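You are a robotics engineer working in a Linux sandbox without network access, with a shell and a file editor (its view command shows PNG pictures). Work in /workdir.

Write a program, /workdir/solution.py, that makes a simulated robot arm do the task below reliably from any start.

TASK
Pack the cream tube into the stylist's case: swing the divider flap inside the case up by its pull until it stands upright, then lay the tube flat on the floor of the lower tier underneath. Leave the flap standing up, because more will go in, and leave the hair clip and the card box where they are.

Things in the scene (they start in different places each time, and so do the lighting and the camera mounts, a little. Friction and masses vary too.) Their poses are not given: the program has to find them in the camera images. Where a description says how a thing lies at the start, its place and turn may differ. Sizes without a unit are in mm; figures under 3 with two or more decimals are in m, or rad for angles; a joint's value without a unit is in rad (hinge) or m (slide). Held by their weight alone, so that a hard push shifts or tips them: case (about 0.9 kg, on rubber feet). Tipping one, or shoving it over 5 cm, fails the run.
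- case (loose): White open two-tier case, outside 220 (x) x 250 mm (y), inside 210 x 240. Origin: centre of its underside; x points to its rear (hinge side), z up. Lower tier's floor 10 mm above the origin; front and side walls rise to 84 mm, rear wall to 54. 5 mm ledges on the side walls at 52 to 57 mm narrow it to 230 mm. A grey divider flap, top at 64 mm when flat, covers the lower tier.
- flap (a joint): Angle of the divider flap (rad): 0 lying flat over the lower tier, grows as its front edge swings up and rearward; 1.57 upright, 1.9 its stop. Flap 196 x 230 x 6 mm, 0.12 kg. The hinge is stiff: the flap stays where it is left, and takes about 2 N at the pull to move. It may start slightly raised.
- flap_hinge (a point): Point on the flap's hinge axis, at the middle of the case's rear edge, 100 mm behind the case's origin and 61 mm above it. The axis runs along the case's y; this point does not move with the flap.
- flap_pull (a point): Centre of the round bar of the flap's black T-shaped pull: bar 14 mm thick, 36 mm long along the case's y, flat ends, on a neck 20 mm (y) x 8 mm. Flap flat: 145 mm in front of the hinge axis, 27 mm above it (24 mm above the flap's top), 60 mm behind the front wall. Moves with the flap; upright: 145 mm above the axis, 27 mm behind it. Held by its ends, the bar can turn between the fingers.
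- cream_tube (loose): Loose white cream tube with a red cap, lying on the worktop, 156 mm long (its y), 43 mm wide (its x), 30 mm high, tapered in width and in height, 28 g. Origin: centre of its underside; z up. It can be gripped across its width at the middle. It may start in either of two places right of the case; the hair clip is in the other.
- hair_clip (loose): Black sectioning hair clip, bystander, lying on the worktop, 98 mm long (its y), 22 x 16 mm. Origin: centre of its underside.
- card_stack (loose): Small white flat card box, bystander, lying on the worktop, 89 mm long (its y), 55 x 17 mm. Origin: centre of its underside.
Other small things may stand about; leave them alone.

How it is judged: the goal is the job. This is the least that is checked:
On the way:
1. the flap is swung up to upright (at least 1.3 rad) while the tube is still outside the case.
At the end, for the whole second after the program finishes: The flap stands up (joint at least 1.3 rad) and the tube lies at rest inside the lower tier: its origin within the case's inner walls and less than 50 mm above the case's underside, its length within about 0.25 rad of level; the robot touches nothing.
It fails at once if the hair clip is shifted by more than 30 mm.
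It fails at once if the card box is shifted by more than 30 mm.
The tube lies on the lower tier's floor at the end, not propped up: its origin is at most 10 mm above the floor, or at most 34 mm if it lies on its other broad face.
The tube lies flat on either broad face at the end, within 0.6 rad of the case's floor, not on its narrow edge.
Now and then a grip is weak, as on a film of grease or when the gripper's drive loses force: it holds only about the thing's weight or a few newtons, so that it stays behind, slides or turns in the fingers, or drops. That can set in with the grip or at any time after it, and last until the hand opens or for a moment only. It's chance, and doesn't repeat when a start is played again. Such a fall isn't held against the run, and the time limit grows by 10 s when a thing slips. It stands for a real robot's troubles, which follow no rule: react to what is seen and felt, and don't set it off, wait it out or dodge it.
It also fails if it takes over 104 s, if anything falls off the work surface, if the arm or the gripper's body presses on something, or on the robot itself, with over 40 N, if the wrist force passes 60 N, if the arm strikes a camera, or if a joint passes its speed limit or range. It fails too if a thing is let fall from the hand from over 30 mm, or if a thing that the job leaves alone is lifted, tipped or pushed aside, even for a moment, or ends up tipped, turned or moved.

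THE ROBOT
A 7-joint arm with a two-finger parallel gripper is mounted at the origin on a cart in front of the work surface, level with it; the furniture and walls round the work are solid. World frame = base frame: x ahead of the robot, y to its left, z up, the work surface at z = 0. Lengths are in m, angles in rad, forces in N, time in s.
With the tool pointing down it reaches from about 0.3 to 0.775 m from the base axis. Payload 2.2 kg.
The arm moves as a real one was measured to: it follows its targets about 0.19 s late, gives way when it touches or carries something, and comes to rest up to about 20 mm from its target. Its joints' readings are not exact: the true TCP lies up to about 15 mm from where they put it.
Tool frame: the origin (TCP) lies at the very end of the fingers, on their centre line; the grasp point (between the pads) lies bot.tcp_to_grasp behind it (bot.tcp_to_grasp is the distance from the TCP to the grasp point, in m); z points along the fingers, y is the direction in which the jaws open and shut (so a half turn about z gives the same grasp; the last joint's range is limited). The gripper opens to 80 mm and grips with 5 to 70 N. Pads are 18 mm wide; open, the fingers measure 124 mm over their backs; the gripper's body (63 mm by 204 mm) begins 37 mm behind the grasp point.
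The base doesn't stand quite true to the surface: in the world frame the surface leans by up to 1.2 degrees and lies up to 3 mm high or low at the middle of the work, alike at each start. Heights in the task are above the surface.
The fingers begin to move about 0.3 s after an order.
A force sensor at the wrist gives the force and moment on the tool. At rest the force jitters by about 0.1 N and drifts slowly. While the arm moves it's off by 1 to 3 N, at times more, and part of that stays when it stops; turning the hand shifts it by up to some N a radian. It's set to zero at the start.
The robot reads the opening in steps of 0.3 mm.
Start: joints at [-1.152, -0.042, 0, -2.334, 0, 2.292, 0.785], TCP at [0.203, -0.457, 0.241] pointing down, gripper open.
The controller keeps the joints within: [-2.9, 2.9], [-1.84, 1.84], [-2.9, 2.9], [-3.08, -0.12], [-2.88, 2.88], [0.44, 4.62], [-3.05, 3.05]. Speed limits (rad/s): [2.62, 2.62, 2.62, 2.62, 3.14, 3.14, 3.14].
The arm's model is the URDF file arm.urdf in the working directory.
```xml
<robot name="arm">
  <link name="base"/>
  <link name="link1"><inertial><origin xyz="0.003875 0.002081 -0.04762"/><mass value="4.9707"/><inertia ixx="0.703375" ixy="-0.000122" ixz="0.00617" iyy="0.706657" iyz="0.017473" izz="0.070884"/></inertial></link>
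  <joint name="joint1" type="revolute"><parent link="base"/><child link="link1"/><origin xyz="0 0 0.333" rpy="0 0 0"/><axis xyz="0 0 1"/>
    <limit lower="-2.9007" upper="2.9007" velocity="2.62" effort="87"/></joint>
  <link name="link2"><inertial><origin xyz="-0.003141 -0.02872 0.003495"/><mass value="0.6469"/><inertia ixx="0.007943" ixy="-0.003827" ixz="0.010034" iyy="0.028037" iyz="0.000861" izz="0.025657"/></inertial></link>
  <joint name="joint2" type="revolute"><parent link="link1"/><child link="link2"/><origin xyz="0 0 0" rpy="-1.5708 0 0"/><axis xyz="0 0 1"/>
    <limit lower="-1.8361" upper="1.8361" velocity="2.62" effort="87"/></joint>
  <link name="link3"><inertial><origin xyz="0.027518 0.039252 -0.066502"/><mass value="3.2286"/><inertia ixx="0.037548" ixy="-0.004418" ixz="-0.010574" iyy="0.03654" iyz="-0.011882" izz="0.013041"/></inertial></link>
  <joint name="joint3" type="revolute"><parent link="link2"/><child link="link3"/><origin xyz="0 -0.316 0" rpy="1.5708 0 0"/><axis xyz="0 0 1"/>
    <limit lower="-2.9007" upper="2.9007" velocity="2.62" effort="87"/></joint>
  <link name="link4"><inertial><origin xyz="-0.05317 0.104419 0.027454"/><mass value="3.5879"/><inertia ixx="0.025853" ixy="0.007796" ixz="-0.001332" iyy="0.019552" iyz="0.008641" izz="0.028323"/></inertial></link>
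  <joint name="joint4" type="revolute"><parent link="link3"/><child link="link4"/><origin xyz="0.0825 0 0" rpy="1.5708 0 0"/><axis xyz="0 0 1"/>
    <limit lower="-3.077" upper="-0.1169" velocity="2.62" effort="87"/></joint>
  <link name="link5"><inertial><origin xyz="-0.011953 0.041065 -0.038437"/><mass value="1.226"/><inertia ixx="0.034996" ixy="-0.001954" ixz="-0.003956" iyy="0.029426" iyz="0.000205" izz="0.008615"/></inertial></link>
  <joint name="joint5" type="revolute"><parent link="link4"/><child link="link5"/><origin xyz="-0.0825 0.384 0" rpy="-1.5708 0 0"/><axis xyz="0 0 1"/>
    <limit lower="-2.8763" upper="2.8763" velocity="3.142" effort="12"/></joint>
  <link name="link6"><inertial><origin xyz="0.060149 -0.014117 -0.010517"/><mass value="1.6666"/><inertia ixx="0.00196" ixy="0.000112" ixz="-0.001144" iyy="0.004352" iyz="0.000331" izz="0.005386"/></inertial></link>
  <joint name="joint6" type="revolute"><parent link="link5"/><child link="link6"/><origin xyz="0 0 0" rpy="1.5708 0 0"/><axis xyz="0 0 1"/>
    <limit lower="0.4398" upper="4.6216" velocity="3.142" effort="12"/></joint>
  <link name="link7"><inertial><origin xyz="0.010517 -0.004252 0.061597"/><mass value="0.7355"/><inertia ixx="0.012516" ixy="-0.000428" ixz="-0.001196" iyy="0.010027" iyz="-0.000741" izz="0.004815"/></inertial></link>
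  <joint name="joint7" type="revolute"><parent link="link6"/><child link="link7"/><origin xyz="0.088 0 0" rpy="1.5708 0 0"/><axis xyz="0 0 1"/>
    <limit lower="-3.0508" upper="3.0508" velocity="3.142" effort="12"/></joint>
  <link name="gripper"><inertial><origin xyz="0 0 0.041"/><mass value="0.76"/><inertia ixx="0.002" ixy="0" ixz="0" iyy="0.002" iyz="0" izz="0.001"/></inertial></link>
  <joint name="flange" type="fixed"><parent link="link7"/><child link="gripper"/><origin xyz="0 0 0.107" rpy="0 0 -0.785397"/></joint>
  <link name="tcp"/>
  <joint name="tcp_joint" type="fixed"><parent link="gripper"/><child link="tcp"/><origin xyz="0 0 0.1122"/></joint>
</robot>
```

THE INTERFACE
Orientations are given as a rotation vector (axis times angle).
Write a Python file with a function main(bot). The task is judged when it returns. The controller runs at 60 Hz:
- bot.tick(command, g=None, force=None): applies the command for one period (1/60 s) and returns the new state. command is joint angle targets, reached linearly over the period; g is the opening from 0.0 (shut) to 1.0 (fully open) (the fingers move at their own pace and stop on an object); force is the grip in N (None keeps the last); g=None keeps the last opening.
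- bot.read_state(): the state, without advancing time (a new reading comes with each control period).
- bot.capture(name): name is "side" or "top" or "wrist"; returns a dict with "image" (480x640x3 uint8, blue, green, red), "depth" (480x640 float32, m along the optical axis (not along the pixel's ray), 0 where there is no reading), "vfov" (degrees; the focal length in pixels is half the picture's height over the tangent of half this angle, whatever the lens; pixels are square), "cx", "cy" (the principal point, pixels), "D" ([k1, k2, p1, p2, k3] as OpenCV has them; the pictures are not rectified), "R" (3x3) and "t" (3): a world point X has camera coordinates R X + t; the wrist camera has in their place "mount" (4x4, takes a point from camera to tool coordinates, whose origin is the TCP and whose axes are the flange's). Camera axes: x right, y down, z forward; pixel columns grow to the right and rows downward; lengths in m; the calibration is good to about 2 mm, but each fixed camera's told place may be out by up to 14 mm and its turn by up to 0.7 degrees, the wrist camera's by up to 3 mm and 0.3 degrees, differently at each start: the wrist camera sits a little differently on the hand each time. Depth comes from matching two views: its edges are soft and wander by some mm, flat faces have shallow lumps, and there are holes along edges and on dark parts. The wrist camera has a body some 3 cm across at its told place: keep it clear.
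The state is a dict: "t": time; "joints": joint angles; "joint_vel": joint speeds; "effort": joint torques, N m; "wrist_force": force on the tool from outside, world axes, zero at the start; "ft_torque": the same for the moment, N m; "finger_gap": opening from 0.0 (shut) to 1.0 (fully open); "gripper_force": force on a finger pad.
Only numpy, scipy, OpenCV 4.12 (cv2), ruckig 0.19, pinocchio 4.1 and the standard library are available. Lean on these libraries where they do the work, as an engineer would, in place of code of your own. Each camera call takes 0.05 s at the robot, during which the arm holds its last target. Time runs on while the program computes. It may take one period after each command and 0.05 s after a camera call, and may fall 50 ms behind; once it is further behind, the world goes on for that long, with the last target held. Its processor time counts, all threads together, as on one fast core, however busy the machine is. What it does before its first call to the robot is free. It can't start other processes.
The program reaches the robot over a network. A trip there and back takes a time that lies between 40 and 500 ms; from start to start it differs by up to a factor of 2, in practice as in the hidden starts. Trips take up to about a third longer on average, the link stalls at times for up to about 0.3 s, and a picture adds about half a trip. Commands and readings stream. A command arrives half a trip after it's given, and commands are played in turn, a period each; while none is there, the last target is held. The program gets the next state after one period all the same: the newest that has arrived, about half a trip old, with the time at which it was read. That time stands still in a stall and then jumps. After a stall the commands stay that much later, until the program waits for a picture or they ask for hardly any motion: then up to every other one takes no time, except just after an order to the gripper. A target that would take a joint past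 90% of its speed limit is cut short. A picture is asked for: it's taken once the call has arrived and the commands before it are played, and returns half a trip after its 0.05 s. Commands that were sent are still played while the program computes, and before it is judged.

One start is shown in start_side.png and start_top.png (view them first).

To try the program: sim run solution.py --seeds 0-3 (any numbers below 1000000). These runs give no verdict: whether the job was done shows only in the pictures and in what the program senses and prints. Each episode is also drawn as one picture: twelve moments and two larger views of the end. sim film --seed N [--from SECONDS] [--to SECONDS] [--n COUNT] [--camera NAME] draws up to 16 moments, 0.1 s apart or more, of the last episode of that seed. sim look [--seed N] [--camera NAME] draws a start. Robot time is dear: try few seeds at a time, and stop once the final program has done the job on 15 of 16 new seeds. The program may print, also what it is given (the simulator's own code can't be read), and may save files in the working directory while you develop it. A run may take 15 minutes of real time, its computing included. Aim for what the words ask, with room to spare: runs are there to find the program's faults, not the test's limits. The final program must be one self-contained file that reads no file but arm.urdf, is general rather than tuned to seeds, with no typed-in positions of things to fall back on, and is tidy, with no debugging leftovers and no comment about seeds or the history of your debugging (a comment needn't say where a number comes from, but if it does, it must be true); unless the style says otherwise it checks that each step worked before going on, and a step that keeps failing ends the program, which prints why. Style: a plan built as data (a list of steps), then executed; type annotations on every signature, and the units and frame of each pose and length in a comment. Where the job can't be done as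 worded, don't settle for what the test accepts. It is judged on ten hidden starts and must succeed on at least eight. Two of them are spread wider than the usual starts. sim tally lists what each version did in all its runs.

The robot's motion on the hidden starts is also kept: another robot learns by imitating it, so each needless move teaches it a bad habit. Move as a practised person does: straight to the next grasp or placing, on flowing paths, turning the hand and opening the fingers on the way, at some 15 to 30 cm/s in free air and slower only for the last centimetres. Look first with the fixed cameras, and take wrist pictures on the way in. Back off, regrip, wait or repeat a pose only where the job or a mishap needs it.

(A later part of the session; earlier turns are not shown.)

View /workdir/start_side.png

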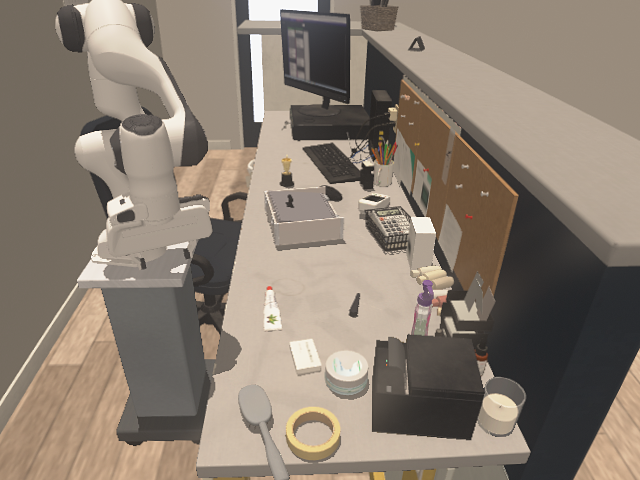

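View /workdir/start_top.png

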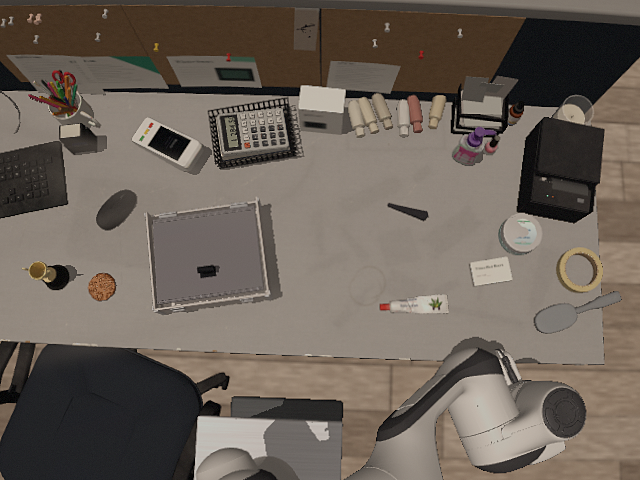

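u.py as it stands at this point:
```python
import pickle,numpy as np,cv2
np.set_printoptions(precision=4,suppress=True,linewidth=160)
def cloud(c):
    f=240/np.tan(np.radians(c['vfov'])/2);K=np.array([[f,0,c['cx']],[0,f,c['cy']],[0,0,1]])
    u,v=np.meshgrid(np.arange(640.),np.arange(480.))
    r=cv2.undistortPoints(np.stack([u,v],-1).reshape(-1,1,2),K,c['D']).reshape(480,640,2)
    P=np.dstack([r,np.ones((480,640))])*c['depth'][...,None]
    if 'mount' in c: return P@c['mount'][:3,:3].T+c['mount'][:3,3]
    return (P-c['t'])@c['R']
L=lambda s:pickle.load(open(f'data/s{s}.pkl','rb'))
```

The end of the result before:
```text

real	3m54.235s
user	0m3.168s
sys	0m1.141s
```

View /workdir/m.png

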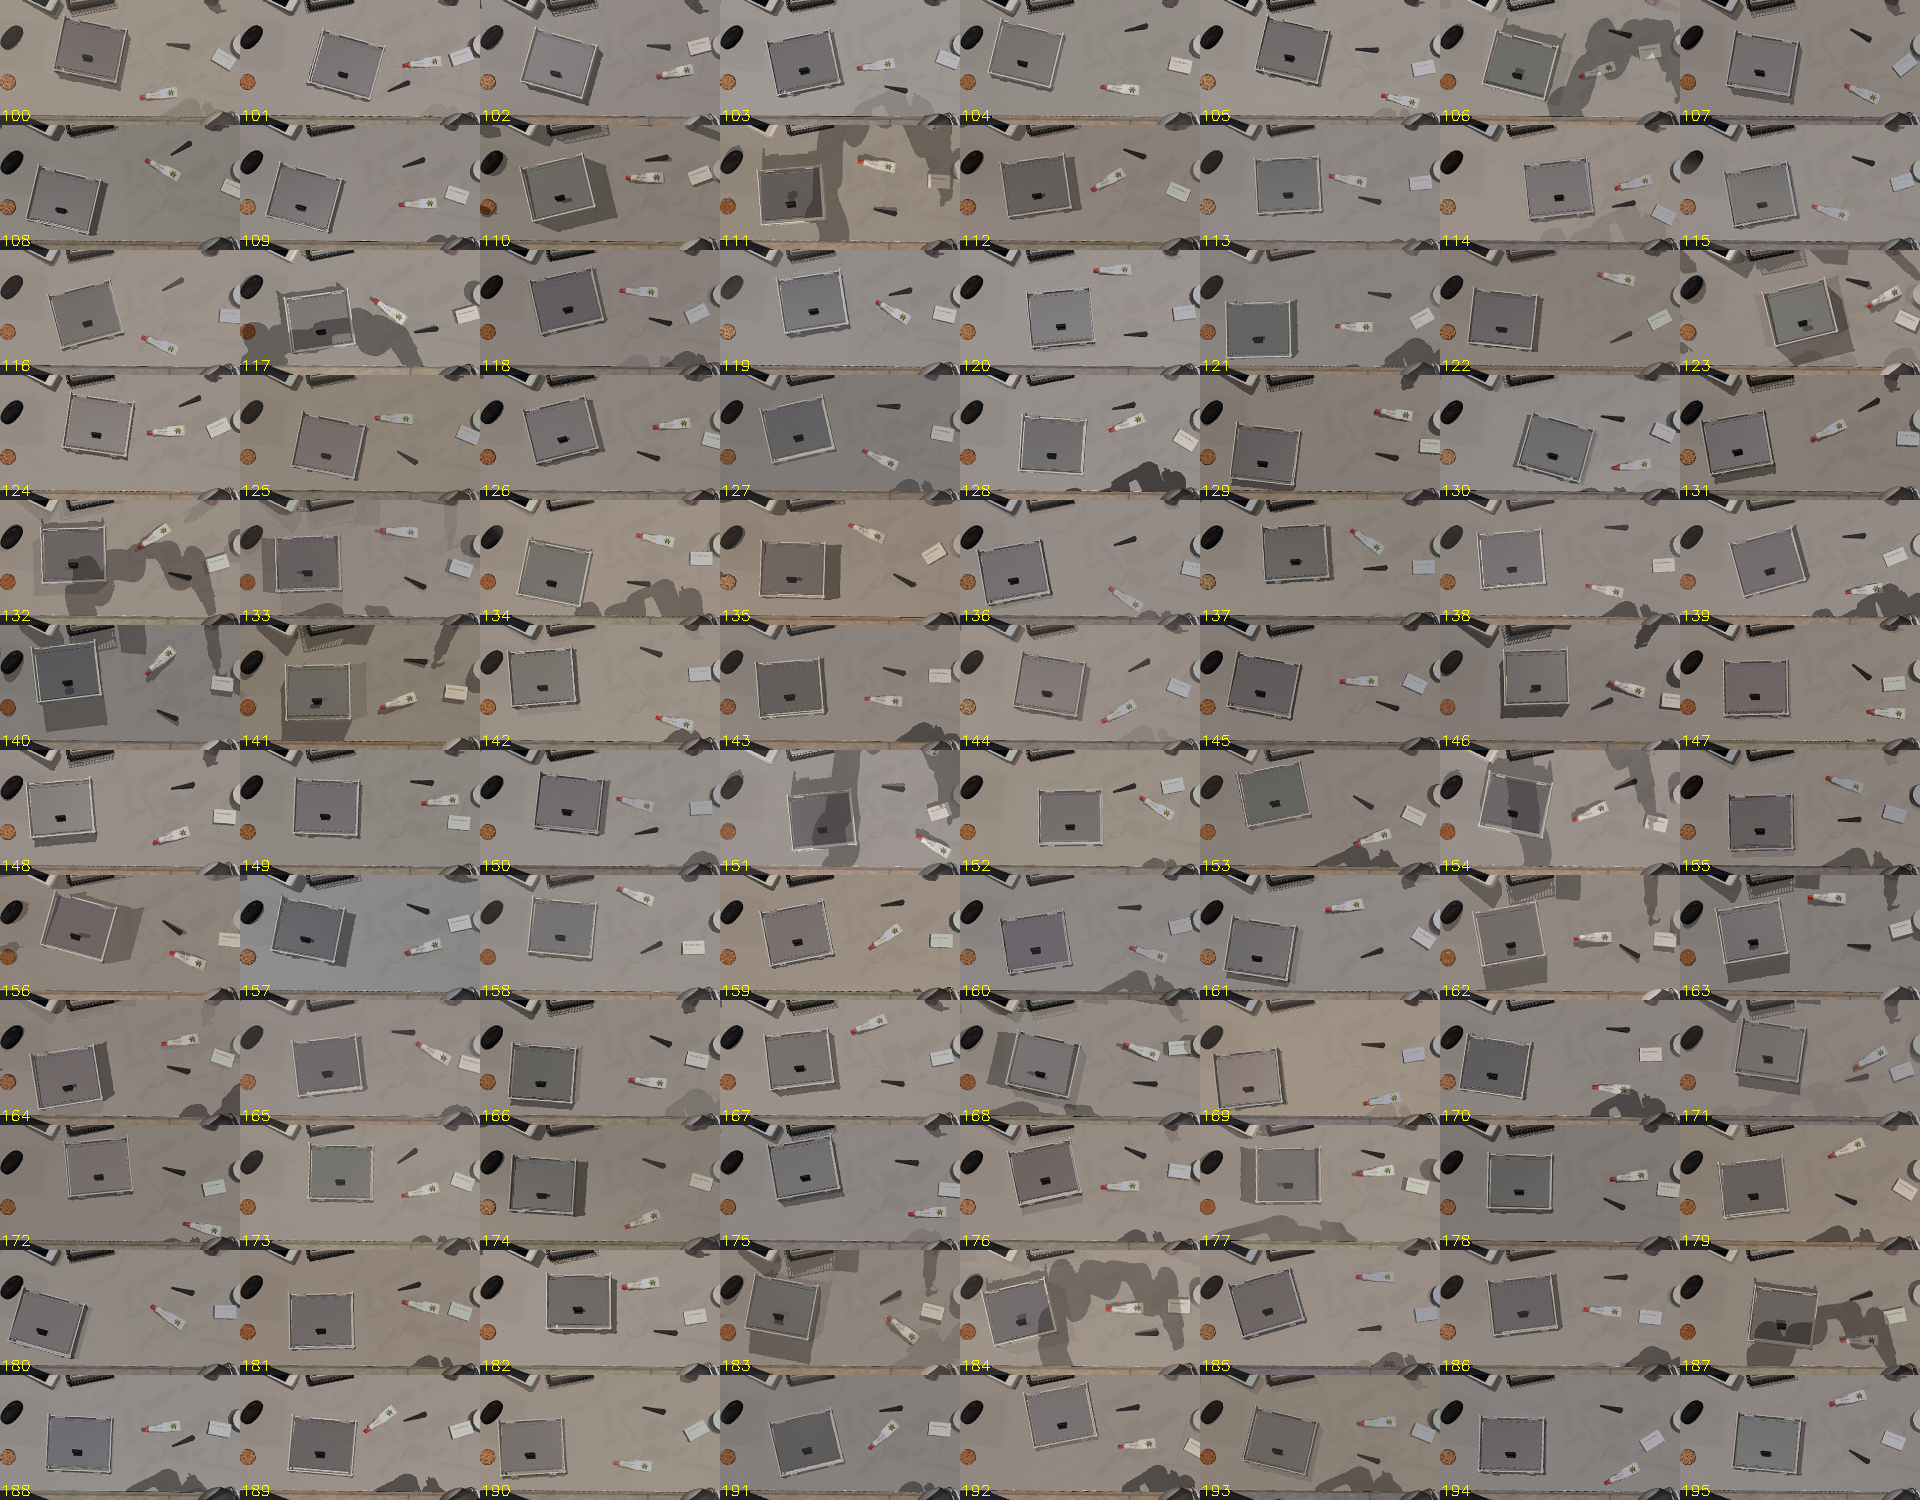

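```bash
cd /workdir; python3 - <<'E'
from u import *
import pinocchio as pin
M=pin.buildModelFromUrdf('arm.urdf');D=M.createData()
d=L(0);pin.framesForwardKinematics(M,D,d['s']['joints'])
T=D.oMf[M.getFrameId('tcp')];print(T)
R=T.rotation@np.diag([1,-1,-1])
im=np.full((900,1800,3),255,'u1')
def px(X): return [((450+X[...,0]*1400+150).astype(int),(450-X[...,1]*1400).astype(int)),((1500+X[...,0]*1400).astype(int),(800-X[...,2]*1400).astype(int))]
for s in (0,):
 for n in('top','side'):
    c=L(s)[n];X=(cloud(c)[c['depth']>0]-T.translation)@R
    X=X[(X[:,0]>-.4)&(X[:,0]<.2)&(abs(X[:,1])<.25)&(X[:,2]>-.02)&(X[:,2]<.55)]
    for (u,v),col in zip(px(X),(X[:,2]/.5,X[:,1]/.3+.5)):
        C=cv2.applyColorMap((np.clip(col,0,1)*255).astype('u1')[:,None],cv2.COLORMAP_TURBO)[:,0]
        for a in(0,1):
            for b in (0,1): im[v+a,u+b]=C
for j in range(4,8):
    X=(D.oMi[j].translation-T.translation)@R;print(j,X,'\n',R.T@D.oMi[j].rotation)
    for u,v in px(X): cv2.circle(im,(int(u),int(v)),6,(0,0,0),2)
for k in range(-6,7): cv2.line(im,(0,450+k*70),(900,450+k*70),(0,0,0) if k==0 else (180,180,180))
for k in range(0,11): cv2.line(im,(900,800-k*70),(1800,800-k*70),(180,180,180))
for k in range(-8,4):
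  for o in(600,1500): cv2.line(im,(o+k*70,0),(o+k*70,900),(0,0,0) if k==0 else (180,180,180))
cv2.imwrite('m.png',im)
for s in range(6):
    w=L(s)['wrist'];X=cloud(w)[(w['depth']>0)&(w['depth']<.15)];X=X[X[:,2]>-.015]
    print([np.percentile(X[X[:,1]*k>0],[2,98],axis=0).T.ravel() for k in(1,-1)])
E
```

View /workdir/m.png

```text
  R =
   0.406655   -0.913579 -0.00216138
  -0.913566   -0.406661  0.00484731
-0.00530735 3.38335e-06   -0.999986
  p =  0.203206 -0.456501  0.238531

4 [-0.4308 -0.      0.4109] 
 [[-0.6606  0.7507  0.    ]
 [ 0.      0.     -1.    ]
 [-0.7507 -0.6606 -0.    ]]
5 [-0.088  -0.      0.2192] 
 [[-0.6606 -0.      0.7507]
 [-0.      1.      0.    ]
 [-0.7507 -0.     -0.6606]]
6 [-0.088  -0.      0.2192] 
 [[ 1. -0.  0.]
 [ 0.  0. -1.]
 [-0.  1.  0.]]
7 [-0.      0.      0.2192] 
 [[ 0.7071 -0.7071  0.    ]
 [-0.7071 -0.7071  0.    ]
 [-0.      0.     -1.    ]]
[array([-0.0209,  0.0065,  0.0412,  0.0618, -0.0148,  0.0089]), array([-0.0266,  0.0065, -0.0611, -0.0383, -0.0148,  0.0109])]
[array([-0.0218,  0.007 ,  0.0381,  0.0592, -0.0148,  0.0093]), array([-0.024 ,  0.0068, -0.066 , -0.0415, -0.0148,  0.0118])]
[array([-0.0224,  0.0058,  0.0403,  0.0627, -0.0148,  0.0098]), array([-0.0275,  0.0061, -0.062 , -0.0391, -0.0148,  0.0098])]
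[array([-0.0233,  0.0086,  0.0402,  0.0607, -0.0148,  0.0091]), array([-0.0268,  0.0087, -0.0659, -0.0393, -0.0148,  0.0122])]
[array([-0.0157,  0.009 ,  0.0397,  0.0601, -0.0149,  0.0072]), array([-0.0192,  0.0087, -0.0617, -0.0393, -0.0149,  0.0117])]
[array([-0.0185,  0.0098,  0.0408,  0.0633, -0.0149,  0.0105]), array([-0.0222,  0.0101, -0.0584, -0.0387, -0.015 ,  0.0105])]
```

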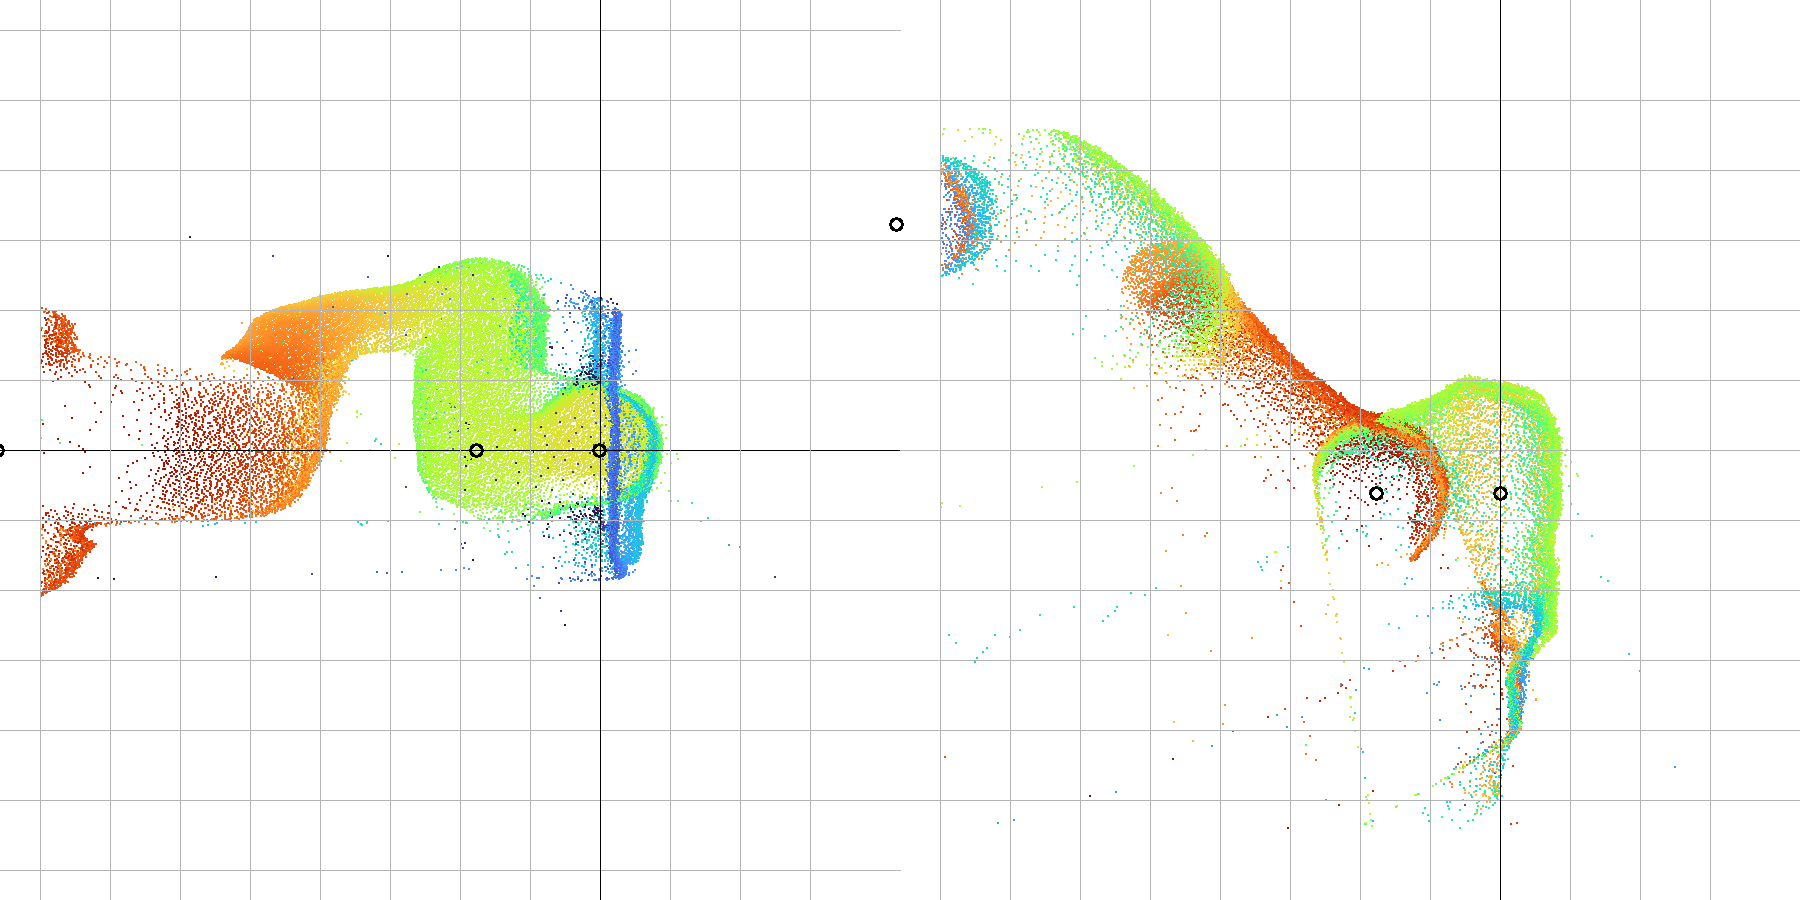

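```bash
cd /workdir; cat > exp1.py <<'E'
import pickle, numpy as np, pinocchio as pin
from scipy.spatial.transform import Rotation
from scipy.ndimage import convolve1d
M=pin.buildModelFromUrdf('arm.urdf');D=M.createData();TCP=M.getFrameId('tcp')
def rot(yaw,tilt): return pin.rpy.rpyToMatrix(np.pi,tilt,yaw)
def ik(p,q,n=3):
    R=rot(p[3],p[4]);left=np.array([-p[1],p[0],0])/np.hypot(p[0],p[1])
    for _ in range(n):
        pin.computeJointJacobians(M,D,q);T=pin.updateFramePlacement(M,D,TCP)
        e=np.r_[p[:3]-T.translation,pin.log3(R@T.rotation.T),p[5]-left@D.oMi[4].translation]
        J=np.vstack([pin.getFrameJacobian(M,D,TCP,pin.LOCAL_WORLD_ALIGNED),left@pin.getJointJacobian(M,D,4,pin.LOCAL_WORLD_ALIGNED)[:3]])
        q=q+np.linalg.solve(J.T@J+1e-5*np.eye(7),J.T@e)
    return q
def main(bot):
    s=bot.read_state();q=s['joints'].copy();log=[];pics=[]
    pin.framesForwardKinematics(M,D,q);p=np.r_[D.oMf[TCP].translation,q[0],0,0]
    def cap(n):
        a=bot.read_state();c=bot.capture(n);pics.append((len(log),a,c,bot.read_state()))
    def go(to,v,hold=1.0,g=None):
        nonlocal p,q
        to=np.array(to);n=int(max(np.linalg.norm(to[:3]-p[:3])/v,.1)*60)
        P=np.pad(np.linspace(p,to,n),((15,15+int(hold*60)),(0,0)),'edge');w=np.hanning(31)
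        for x in convolve1d(P,w/w.sum(),axis=0,mode='nearest'):
            q=ik(x,q);log.append((x,q,bot.tick(q,g)))
        p=to
    cap('top')
    go([.50,.04,.24,0,0,0],.28);cap('wrist')
    go([.50,.04,.19,0,0,0],.1);cap('wrist')
    go([.50,.04,.14,0,0,0],.05,g=.7);cap('wrist')
    go([.66,.04,.21,0,.3,0],.12);cap('wrist')
    go([.56,-.33,.12,-1.8,0,-.1],.28);cap('wrist')
    go([.56,-.33,.07,-1.8,0,-.1],.08);cap('wrist')
    pickle.dump((log,pics),open('data/exp1.pkl','wb'))
E
sim run exp1.py --seeds 0; cat >> u.py <<'E'
def plot(rows,fn='m.png',W=1800,H=190):
    out=[];cols=[(0,0,255),(0,160,0),(255,0,0),(0,160,200),(200,0,200),(150,150,0),(0,0,0)]
    for name,Y in rows:
        Y=np.asarray(Y,float).reshape(len(Y),-1);im=np.full((H,W,3),255,'u1');lo,hi=Y.min(),Y.max()+1e-9
        f=lambda y:(H-8-(y-lo)/(hi-lo)*(H-16))
        for k in range(0,len(Y),60): cv2.line(im,(k*W//len(Y),0),(k*W//len(Y),H),(225,225,225));cv2.putText(im,str(k//60),(k*W//len(Y),H-3),0,.35,(90,90,90))
        cv2.line(im,(0,int(np.clip(f(0),-5,H+5))),(W,int(np.clip(f(0),-5,H+5))),(150,150,150))
        for j in range(Y.shape[1]): cv2.polylines(im,[np.c_[np.arange(len(Y))*W/len(Y),f(Y[:,j])].astype('i4')],False,cols[j])
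        cv2.putText(im,f'{name} [{lo:.3f},{hi:.3f}]',(5,15),0,.55,(0,0,0));im[-1]=0;out.append(im)
    cv2.imwrite(fn,np.vstack(out))
E
python3 - <<'E'
from u import *
from exp1 import *
log,pics=pickle.load(open('data/exp1.pkl','rb'))
Q=np.array([l[1] for l in log]);Qm=np.array([l[2]['joints'] for l in log]);t=np.array([l[2]['t'] for l in log])
def fk(q): pin.framesForwardKinematics(M,D,q);return D.oMf[TCP].translation.copy()
X=np.array([fk(q) for q in Q]);Xm=np.array([fk(q) for q in Qm])
for i,a,c,b in pics: print(i,a['t'],b['t'],(Qm-Q)[i-1]*1e3,(Xm-X)[i-1]*1e3,c.keys())
sh=lambda A,k:np.vstack([A[:1].repeat(k,0),A[:-k]])
print([min(range(5,40),key=lambda k:np.std((Qm-sh(Q,k))[:,j])) for j in range(7)])
k=min(range(5,40),key=lambda k:np.abs(Xm-sh(X,k)).mean());print(k)
plot([('X',X),('err mm',(Xm-sh(X,k))*1e3),('qerr1-4',(Qm-sh(Q,k))[:,:4]),('qerr5-7',(Qm-sh(Q,k))[:,4:]),('qd',np.diff(Q,axis=0)*60),('F',[l[2]['wrist_force'] for l in log]),('dt',np.diff(t))])
o=[]
for i,a,c,b in pics[1:]:
    fk(b['joints']);T=D.oMf[TCP];P=cloud(c)@T.rotation.T+T.translation
    z=cv2.applyColorMap(np.clip((P[...,2]+.02)/.13*255,0,255).astype('u1'),cv2.COLORMAP_TURBO);z[c['depth']==0]=0
    o.append(np.hstack([c['image'],z]))
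cv2.imwrite('m2.png',cv2.resize(np.vstack([np.hstack(o[i:i+2]) for i in(0,2,4)]),None,fx=.75,fy=.75))
E
```

View /workdir/m.png

View /workdir/m2.png

```text
seed 0: ran (19.79 s)
  peaks (forces smoothed over 0.04 s; joint_speed as a share of its limit): {'wrist_N': 1.89, 'joint_speed': 0.42}
seed 0 drawn, picture: /workdir/pics/film_13_0.png
1 run
0 0.0 0.2417 [-10.1489  -3.0104   6.9502 -11.3338  13.6248 -14.0483 -24.8607] [-6.2668  3.287  -1.903 ] dict_keys(['image', 'depth', 'vfov', 'cx', 'cy', 'D', 'R', 't'])
213 3.7833 4.15 [  0.4616   2.8362   2.676  -13.3684   0.0052  14.7195   4.5401] [-2.7049  1.3455 -5.8559] dict_keys(['image', 'depth', 'vfov', 'cx', 'cy', 'D', 'mount'])
332 6.15 6.5333 [  0.5778  14.3531   2.5593  11.7111   0.0021 -17.7806   4.5347] [-0.7873  1.536  -4.0338] dict_keys(['image', 'depth', 'vfov', 'cx', 'cy', 'D', 'mount'])
481 9.0 9.375 [  0.553   10.008    2.5881  12.3899   0.0085 -21.198    4.5424] [-0.6355  1.595  -2.2704] dict_keys(['image', 'depth', 'vfov', 'cx', 'cy', 'D', 'mount'])
658 12.325 12.675 [  3.0028  -9.0509   3.481  -30.7071 -20.2555  34.5605  21.4085] [-0.7752 -0.21   -5.7021] dict_keys(['image', 'depth', 'vfov', 'cx', 'cy', 'D', 'mount'])
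832 15.575 15.9333 [  5.3759  -5.8714 -11.5005 -10.6234  15.9583  -4.566  -25.5412] [-5.5878  2.0852 -3.9055] dict_keys(['image', 'depth', 'vfov', 'cx', 'cy', 'D', 'mount'])
959 18.0417 18.375 [-10.1489  -3.0104   6.9502 -11.3338  13.6248 -14.0483 -24.8607] [-6.2668  3.287  -1.903 ] dict_keys(['image', 'depth', 'vfov', 'cx', 'cy', 'D', 'mount'])
[26, 33, 27, 31, 25, 28, 26]
26
```

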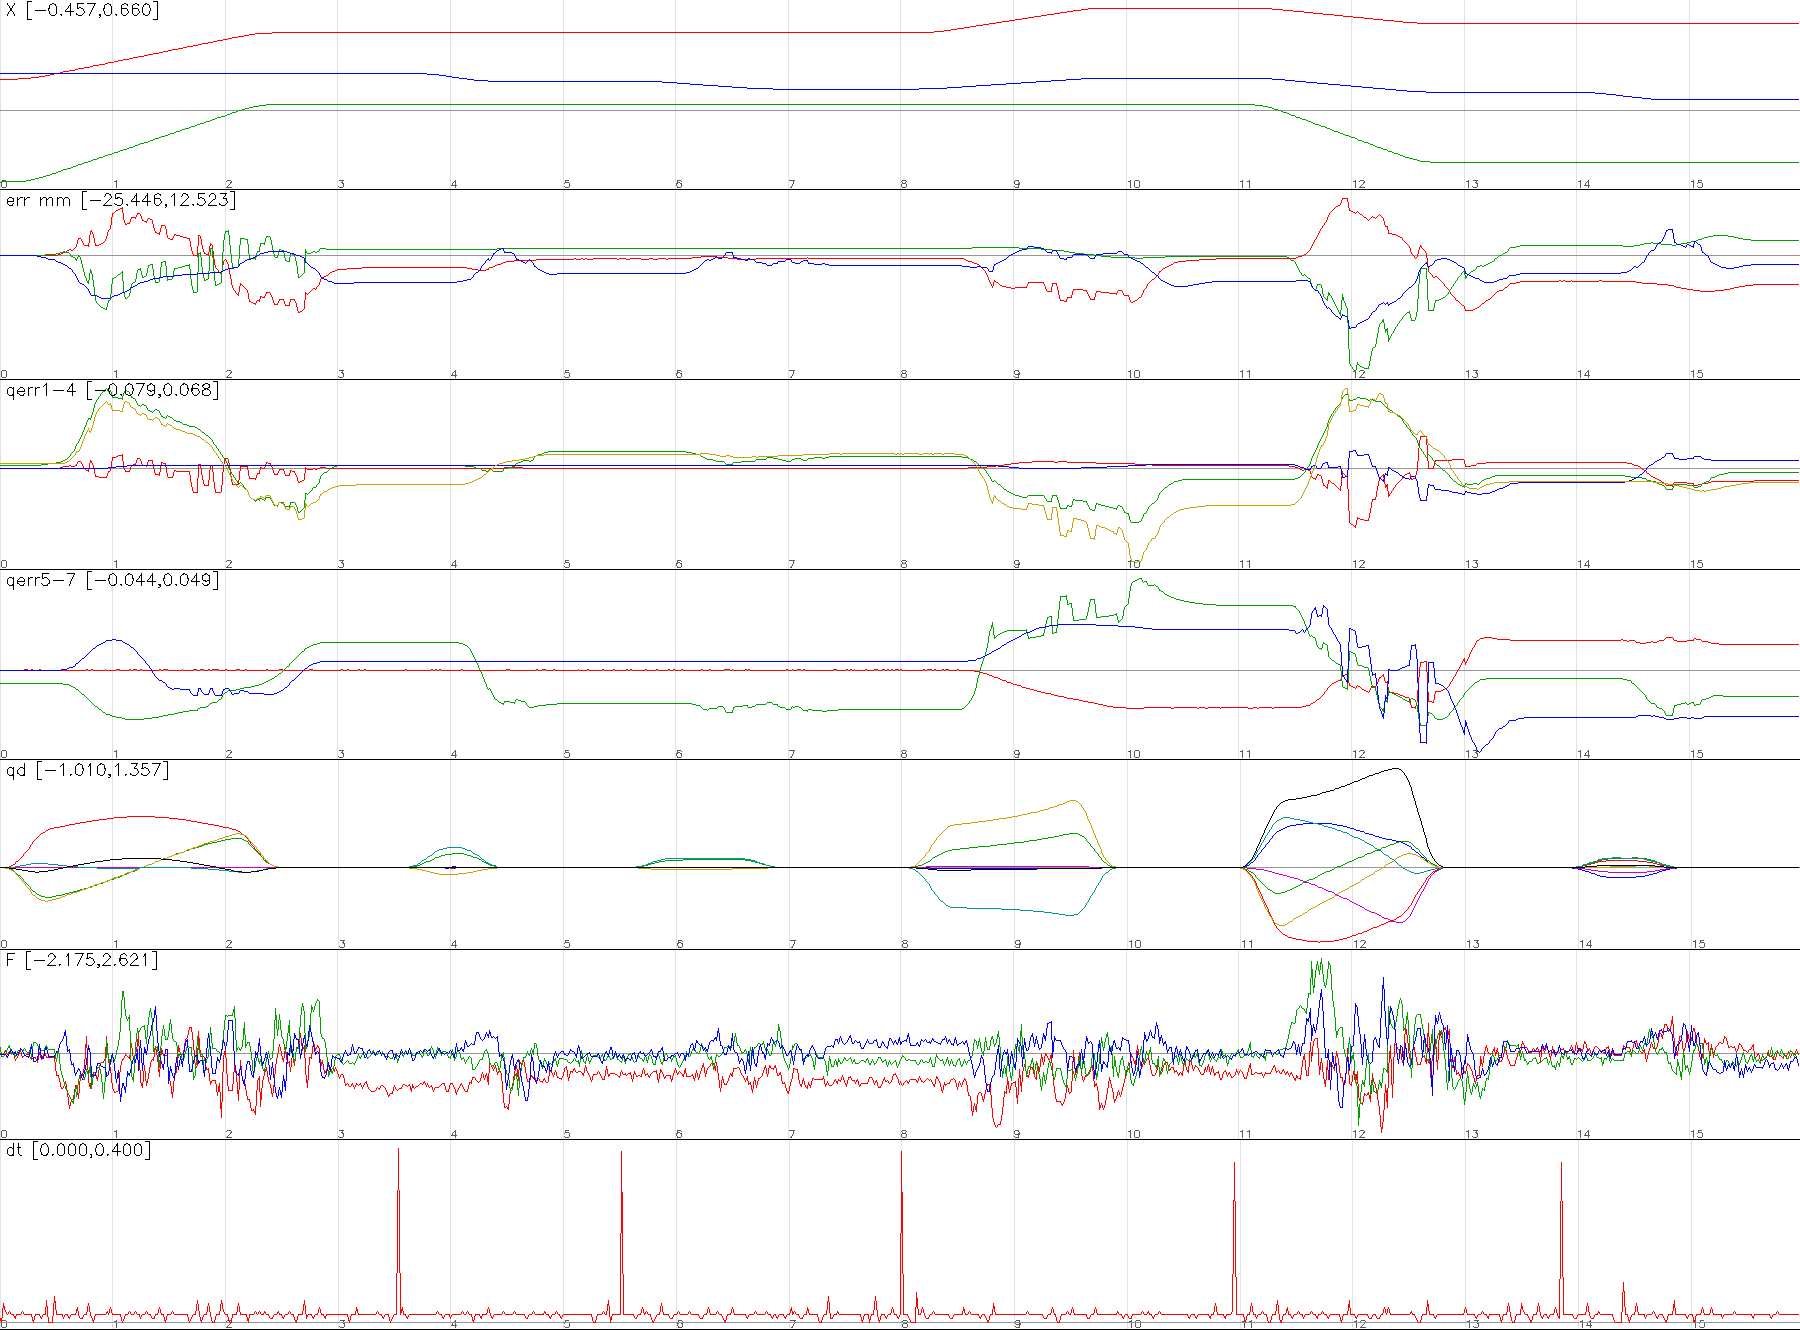

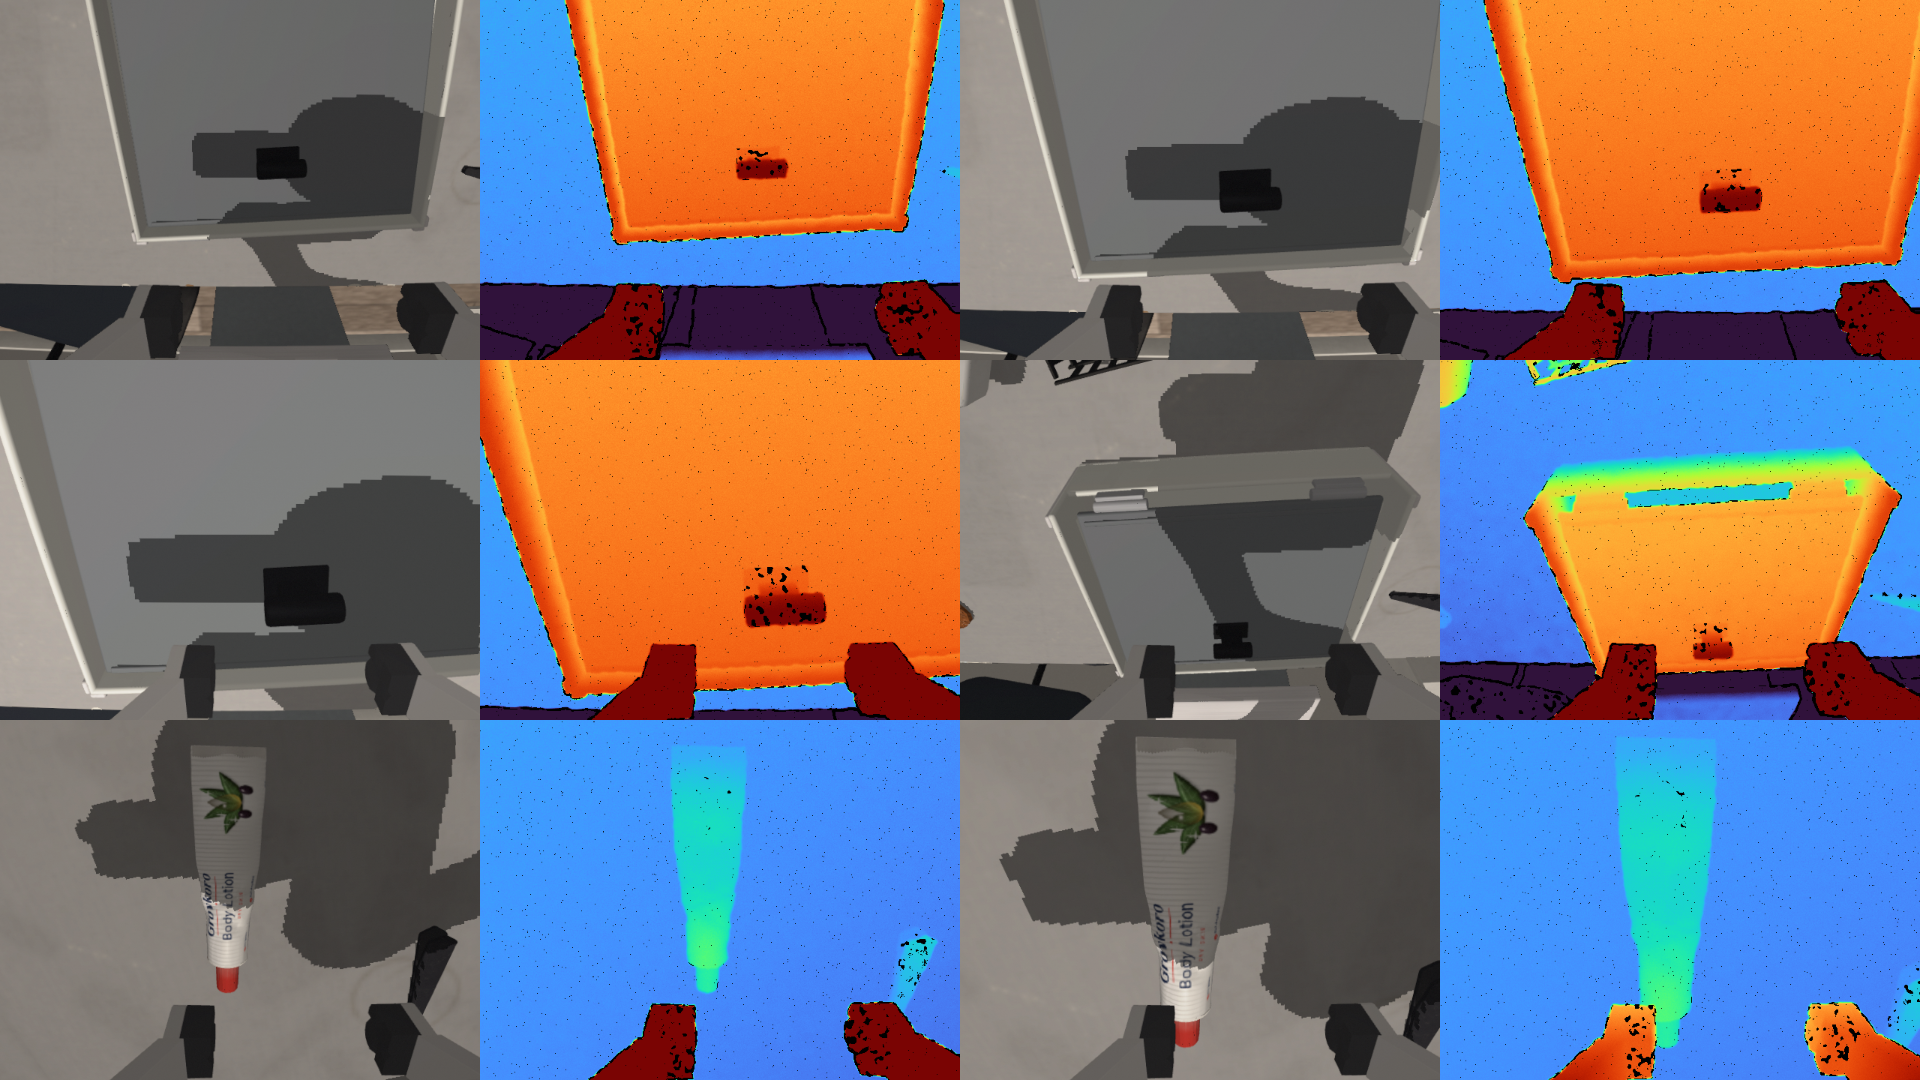

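```bash
cd /workdir; cat > idn.py <<'E'
from u import *
from exp1 import *
from scipy.optimize import least_squares
log,pics=pickle.load(open('data/exp1.pkl','rb'))
Q=np.array([l[1] for l in log]);G=lambda k:np.array([l[2][k] for l in log]);Qm,V,t,E=G('joints'),G('joint_vel'),G('t'),G('effort')
tc=np.zeros(len(t))
for (i,*_),(j,*_) in zip(pics,pics[1:]):
    k=np.arange(j-i)/60;tc[i:j]=k+np.median(t[i:j]-k)
J=np.array([pin.computeFrameJacobian(M,D,q,TCP,pin.LOCAL_WORLD_ALIGNED) for q in Qm])
Jf=np.array([pin.computeFrameJacobian(M,D,q,M.getFrameId('gripper'),pin.LOCAL_WORLD_ALIGNED) for q in Qm])
tau=E-np.array([pin.computeGeneralizedGravity(M,D,q).copy() for q in Qm])
Qd=lambda d:np.array([np.interp(t-d,tc,Q[:,j]) for j in range(7)]).T
Vc=np.gradient(Q,axis=0)*60
# play operator: direction of last travel
def play(w):
    s=np.zeros(7);o=[]
    for v in Vc: s=np.clip(s+v/60/w,-1,1);o.append(s)
    return np.array(o)
def I(A,d): return np.array([np.interp(t-d,tc,A[:,j]) for j in range(7)]).T
Kq=np.array([40,30,50,25,35,25,10.])
for name,JJ in(('tcp',J),('fl',Jf)):
  for mode in ('full','diag'):
    def res(p):
        e=Qd(p[0])-Qm
        kx=np.repeat(p[1:3],3)*(mode=='full');dx=np.repeat(p[3:5],3)*(mode=='full')
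        K=np.einsum('nij,i,nik->njk',JJ,kx,JJ)+np.diag(Kq);Dm=np.einsum('nij,i,nik->njk',JJ,dx,JJ)+np.diag(p[5:12])
        pr=np.linalg.solve(K,(np.einsum('njk,nk->nj',Dm,V)+p[12:19]*I(play(.004),p[0]+.1)+p[19:26])[...,None])[...,0]
        r=e-pr;return np.c_[np.einsum('nij,nj->ni',J[:,:3],r)*1e3,r*150]
    s=least_squares(lambda p:res(p).ravel(),np.r_[.25,500,15,37,2,4,6,5,5,3,2,1,np.ones(7)*.5,np.zeros(7)],loss='soft_l1',x_scale='jac')
    r=res(s.x);print(name,mode,s.cost,s.x[:5],s.x[5:].reshape(3,7),np.median(abs(r),0),sep='\n')
    if mode=='full': R=r
plot([('r',R[:,:3]),('rq',R[:,3:]/150),('tau',tau)])
E
python3 idn.py
```

View /workdir/m.png

```text
tcp
full
5001.678361247139
[  0.4051 189.1727  26.603    0.8726   0.1726]
[[ 1.3725  4.7802  2.1543  2.0864 -3.6346  0.3637  0.6563]
 [ 0.0446  0.5423  0.2851  0.5157  0.8732  0.4752  0.3483]
 [ 0.0045 -1.4192  0.0089  0.7229 -0.0501  0.4575  0.1041]]
[1.2745 0.75   0.9771 0.2619 0.5458 0.2208 0.3851 0.3051 0.9043 0.6818]
tcp
diag
7846.760358344814
[  0.3737 814.6229 420.9841 224.1654  40.1003]
[[ 2.4583  4.3645  4.6659  2.8803  0.6297  2.3698  0.3741]
 [-0.0476  0.1696  0.1852  0.1685  0.4137  0.2822  0.1509]
 [ 0.0308 -0.3699 -0.0899 -0.0341  0.0069  0.1222  0.0668]]
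[1.1541 0.607  2.443  0.2484 1.2658 0.187  0.7865 0.0332 0.7579 0.5833]
fl
full
4981.024248236093
[  0.4056 199.3881  26.8789   0.0945   0.4983]
[[ 1.4831  5.1351  1.838   1.9742 -3.5597  0.4882  0.2812]
 [ 0.0687  0.5814  0.3675  0.5276  0.7207  0.5165  0.4185]
 [-0.0157 -1.403   0.0293  0.6076 -0.0543  0.3666  0.1507]]
[1.1713 0.7762 1.0478 0.224  0.5875 0.2531 0.3914 0.3377 0.8138 0.7567]
fl
diag
7846.760358344814
[  0.3737 814.6229 420.9841 224.1654  40.1003]
[[ 2.4583  4.3645  4.6659  2.8803  0.6297  2.3698  0.3741]
 [-0.0476  0.1696  0.1852  0.1685  0.4137  0.2822  0.1509]
 [ 0.0308 -0.3699 -0.0899 -0.0341  0.0069  0.1222  0.0668]]
[1.1541 0.607  2.443  0.2484 1.2658 0.187  0.7865 0.0332 0.7579 0.5833]
```

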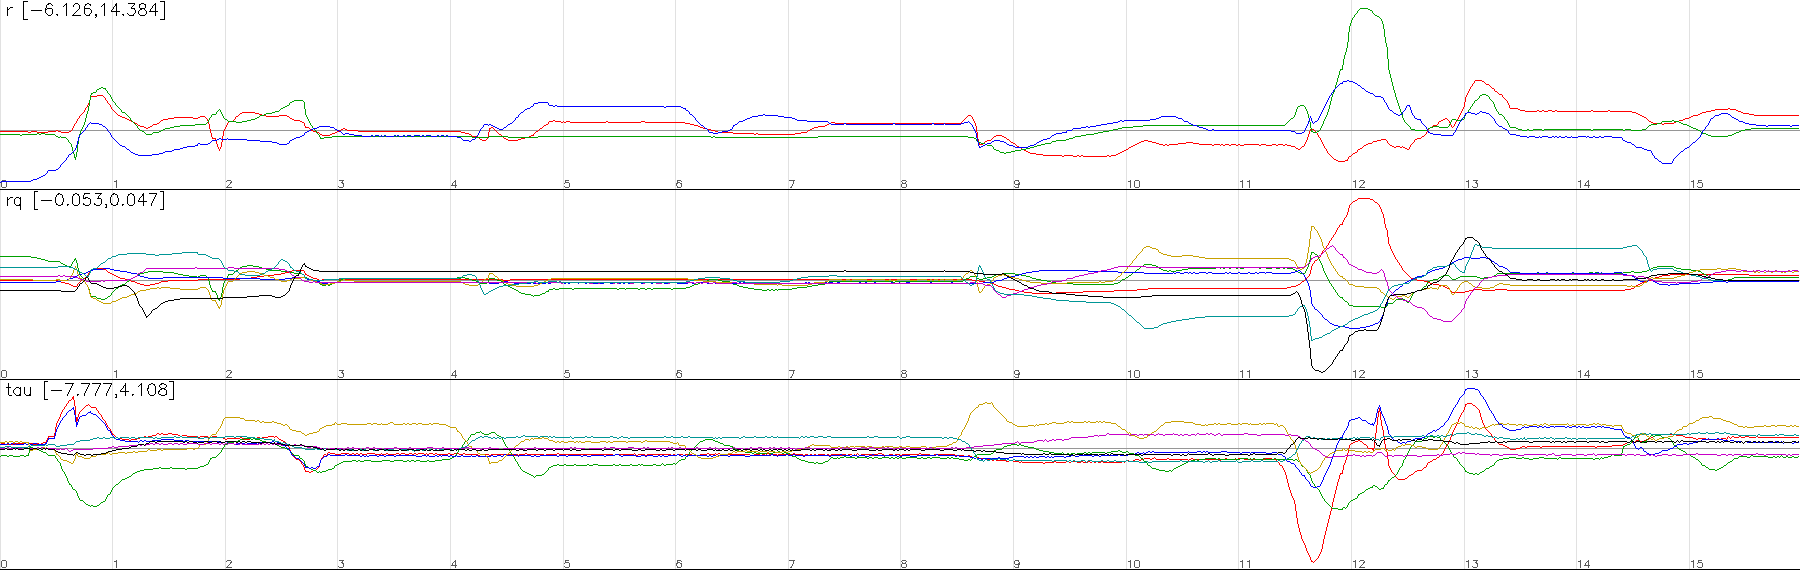

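```bash
cd /workdir; sed -n '1,/^Kq=/p' idn.py > idn2.py; cat >> idn2.py <<'E'
def res(p):
    e=Qd(p[0])-Qm
    K=np.einsum('nij,i,nik->njk',Jf,np.repeat(p[1:3],3),Jf)+np.diag(p[12:19]);Dm=np.einsum('nij,i,nik->njk',Jf,np.repeat(p[3:5],3),Jf)+np.diag(p[5:12])
    return np.einsum('njk,nk->nj',K,e)-np.einsum('njk,nk->nj',Dm,V)+p[19:26]+p[26]*Jf[:,2]-tau
s=least_squares(lambda p:res(p).ravel(),np.r_[.27,500,15,37,2,4,6,5,5,3,2,1,Kq,np.zeros(8)],loss='cauchy',f_scale=.1,x_scale='jac')
print(s.x[:5],s.x[5:26].reshape(3,7),s.x[26],np.median(abs(res(s.x)),0),sep='\n')
f=tau-s.x[19:26]
for j in range(7): print(j,[np.round(np.percentile(f[(V[:,j]*k>.01)&(abs(V[:,j])<.5),j],[25,50,75]),2) for k in(1,-1)])
for i,a,c,b in pics[1:]:
    pin.framesForwardKinematics(M,D,b['joints']);T=D.oMf[TCP];P=(cloud(c)@T.rotation.T+T.translation)[c['depth']>0]
    X=P[abs(P[:,2])<.02]
    for tol in(.006,.003,.002):
        A=np.c_[X[:,:2]-[.5,0],X[:,0]*0+1];w=np.linalg.lstsq(A,X[:,2])[0];r=X[:,2]-A@w;X=X[abs(r)<tol]
    print(w,r.std())
    if i>800:
        P[:,2]-=np.c_[P[:,:2]-[.5,0],P[:,0]*0+1]@w
        X=P[(P[:,2]>.004)&(P[:,2]<.04)&(abs(P[:,0]-.56)<.05)&(P[:,1]>-.45)];m=X[:,:2].mean(0);v=np.linalg.svd(X[:,:2]-m,full_matrices=0)[2];U=(X[:,:2]-m)@v.T;U[:,0]-=U[:,0].min()
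        for a in np.arange(0,.17,.01):
            k=(U[:,0]>a)&(U[:,0]<a+.01)
            if k.sum()>5: print('  ',round(a,2),k.sum(),np.percentile(U[k,1],[1,99]),np.percentile(X[k,2],[50,95]))
E
python3 idn2.py
```

```text
[  0.2989 384.9524  17.1941  38.2353   2.5548]
[[ 4.918   5.5301 12.5783  5.4985  3.1225  1.7447  0.2832]
 [55.6061 23.1525 75.8743 26.5178 33.5093 22.793   8.354 ]
 [-0.1095  0.5242 -0.024  -0.1981  0.0055 -0.1133 -0.0571]]
0.4490929968561736
[0.059  0.0435 0.0782 0.0509 0.0238 0.0363 0.0207]
0 [array([0.67, 0.87, 2.  ]), array([-0.89, -0.85, -0.81])]
1 [array([-1.49, -0.84, -0.23]), array([-4.07, -3.18, -1.98])]
2 [array([0.52, 1.19, 2.15]), array([-0.56, -0.13,  0.4 ])]
3 [array([1.65, 1.92, 2.14]), array([-0.35, -0.05,  0.1 ])]
4 [array([0.9 , 0.9 , 0.92]), array([-0.51, -0.47, -0.44])]
5 [array([0.84, 0.88, 0.94]), array([-0.83, -0.8 , -0.75])]
6 [array([0.47, 0.48, 0.51]), array([-0.39, -0.38, -0.36])]
[ 0.0137 -0.0004  0.0066] 0.0007478866348409702
[ 0.0137 -0.0002  0.0066] 0.0006874539635407435
[0.0139 0.0001 0.0067] 0.0006265516131577426
[ 0.0148 -0.0091  0.0031] 0.0007495803247377209
[ 0.01   -0.0179 -0.0029] 0.0006528077654931993
   0.0 1703 [-0.0206  0.0201] [0.005  0.0067]
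   0.01 2501 [-0.0209  0.0209] [0.0086 0.0109]
   0.02 2434 [-0.0209  0.0208] [0.0124 0.0141]
   0.03 2298 [-0.0205  0.0206] [0.0148 0.0165]
   0.04 2098 [-0.0199  0.0204] [0.0157 0.0172]
   0.05 1934 [-0.0203  0.0208] [0.0147 0.0162]
   0.06 1815 [-0.0196  0.0198] [0.0145 0.0157]
   0.07 1679 [-0.019   0.0187] [0.0154 0.0169]
   0.08 1552 [-0.0174  0.0174] [0.0173 0.0194]
   0.09 1396 [-0.0168  0.0166] [0.0206 0.023 ]
   0.1 1281 [-0.0149  0.0146] [0.0236 0.0269]
   0.11 1109 [-0.0152  0.0152] [0.0266 0.0292]
   0.12 994 [-0.0142  0.015 ] [0.0277 0.0301]
   0.13 394 [-0.0143  0.0153] [0.0238 0.0291]
   0.14 490 [-0.0123  0.0136] [0.0229 0.0246]
   0.15 254 [-0.0081  0.0108] [0.0221 0.0245]
   0.16 67 [-0.0068  0.0146] [0.0114 0.0298]
[ 0.0101 -0.0174 -0.0025] 0.0006388048639987542
   0.0 2886 [-0.0207  0.0203] [0.0049 0.0066]
   0.01 4448 [-0.021   0.0205] [0.0084 0.0108]
   0.02 4302 [-0.0212  0.0202] [0.0122 0.014 ]
   0.03 4022 [-0.0205  0.0203] [0.0147 0.0163]
   0.04 3570 [-0.0199  0.0204] [0.0158 0.0171]
   0.05 3119 [-0.0196  0.0201] [0.0149 0.0162]
   0.06 2937 [-0.0193  0.0197] [0.0145 0.0157]
   0.07 2661 [-0.0179  0.0188] [0.0153 0.0167]
   0.08 2502 [-0.0166  0.018 ] [0.0172 0.0191]
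   0.09 2223 [-0.0162  0.0175] [0.0205 0.0229]
   0.1 2028 [-0.0141  0.0155] [0.0236 0.0269]
   0.11 1699 [-0.0137  0.0168] [0.0268 0.0295]
   0.12 1178 [-0.0141  0.0184] [0.0281 0.0302]
   0.13 371 [-0.0749  0.0217] [0.024  0.0323]
   0.14 573 [-0.0753  0.0062] [0.0233 0.0248]
   0.15 315 [-0.0801  0.0067] [0.0232 0.025 ]
   0.16 63 [-0.084   0.0097] [0.0164 0.0266]
```

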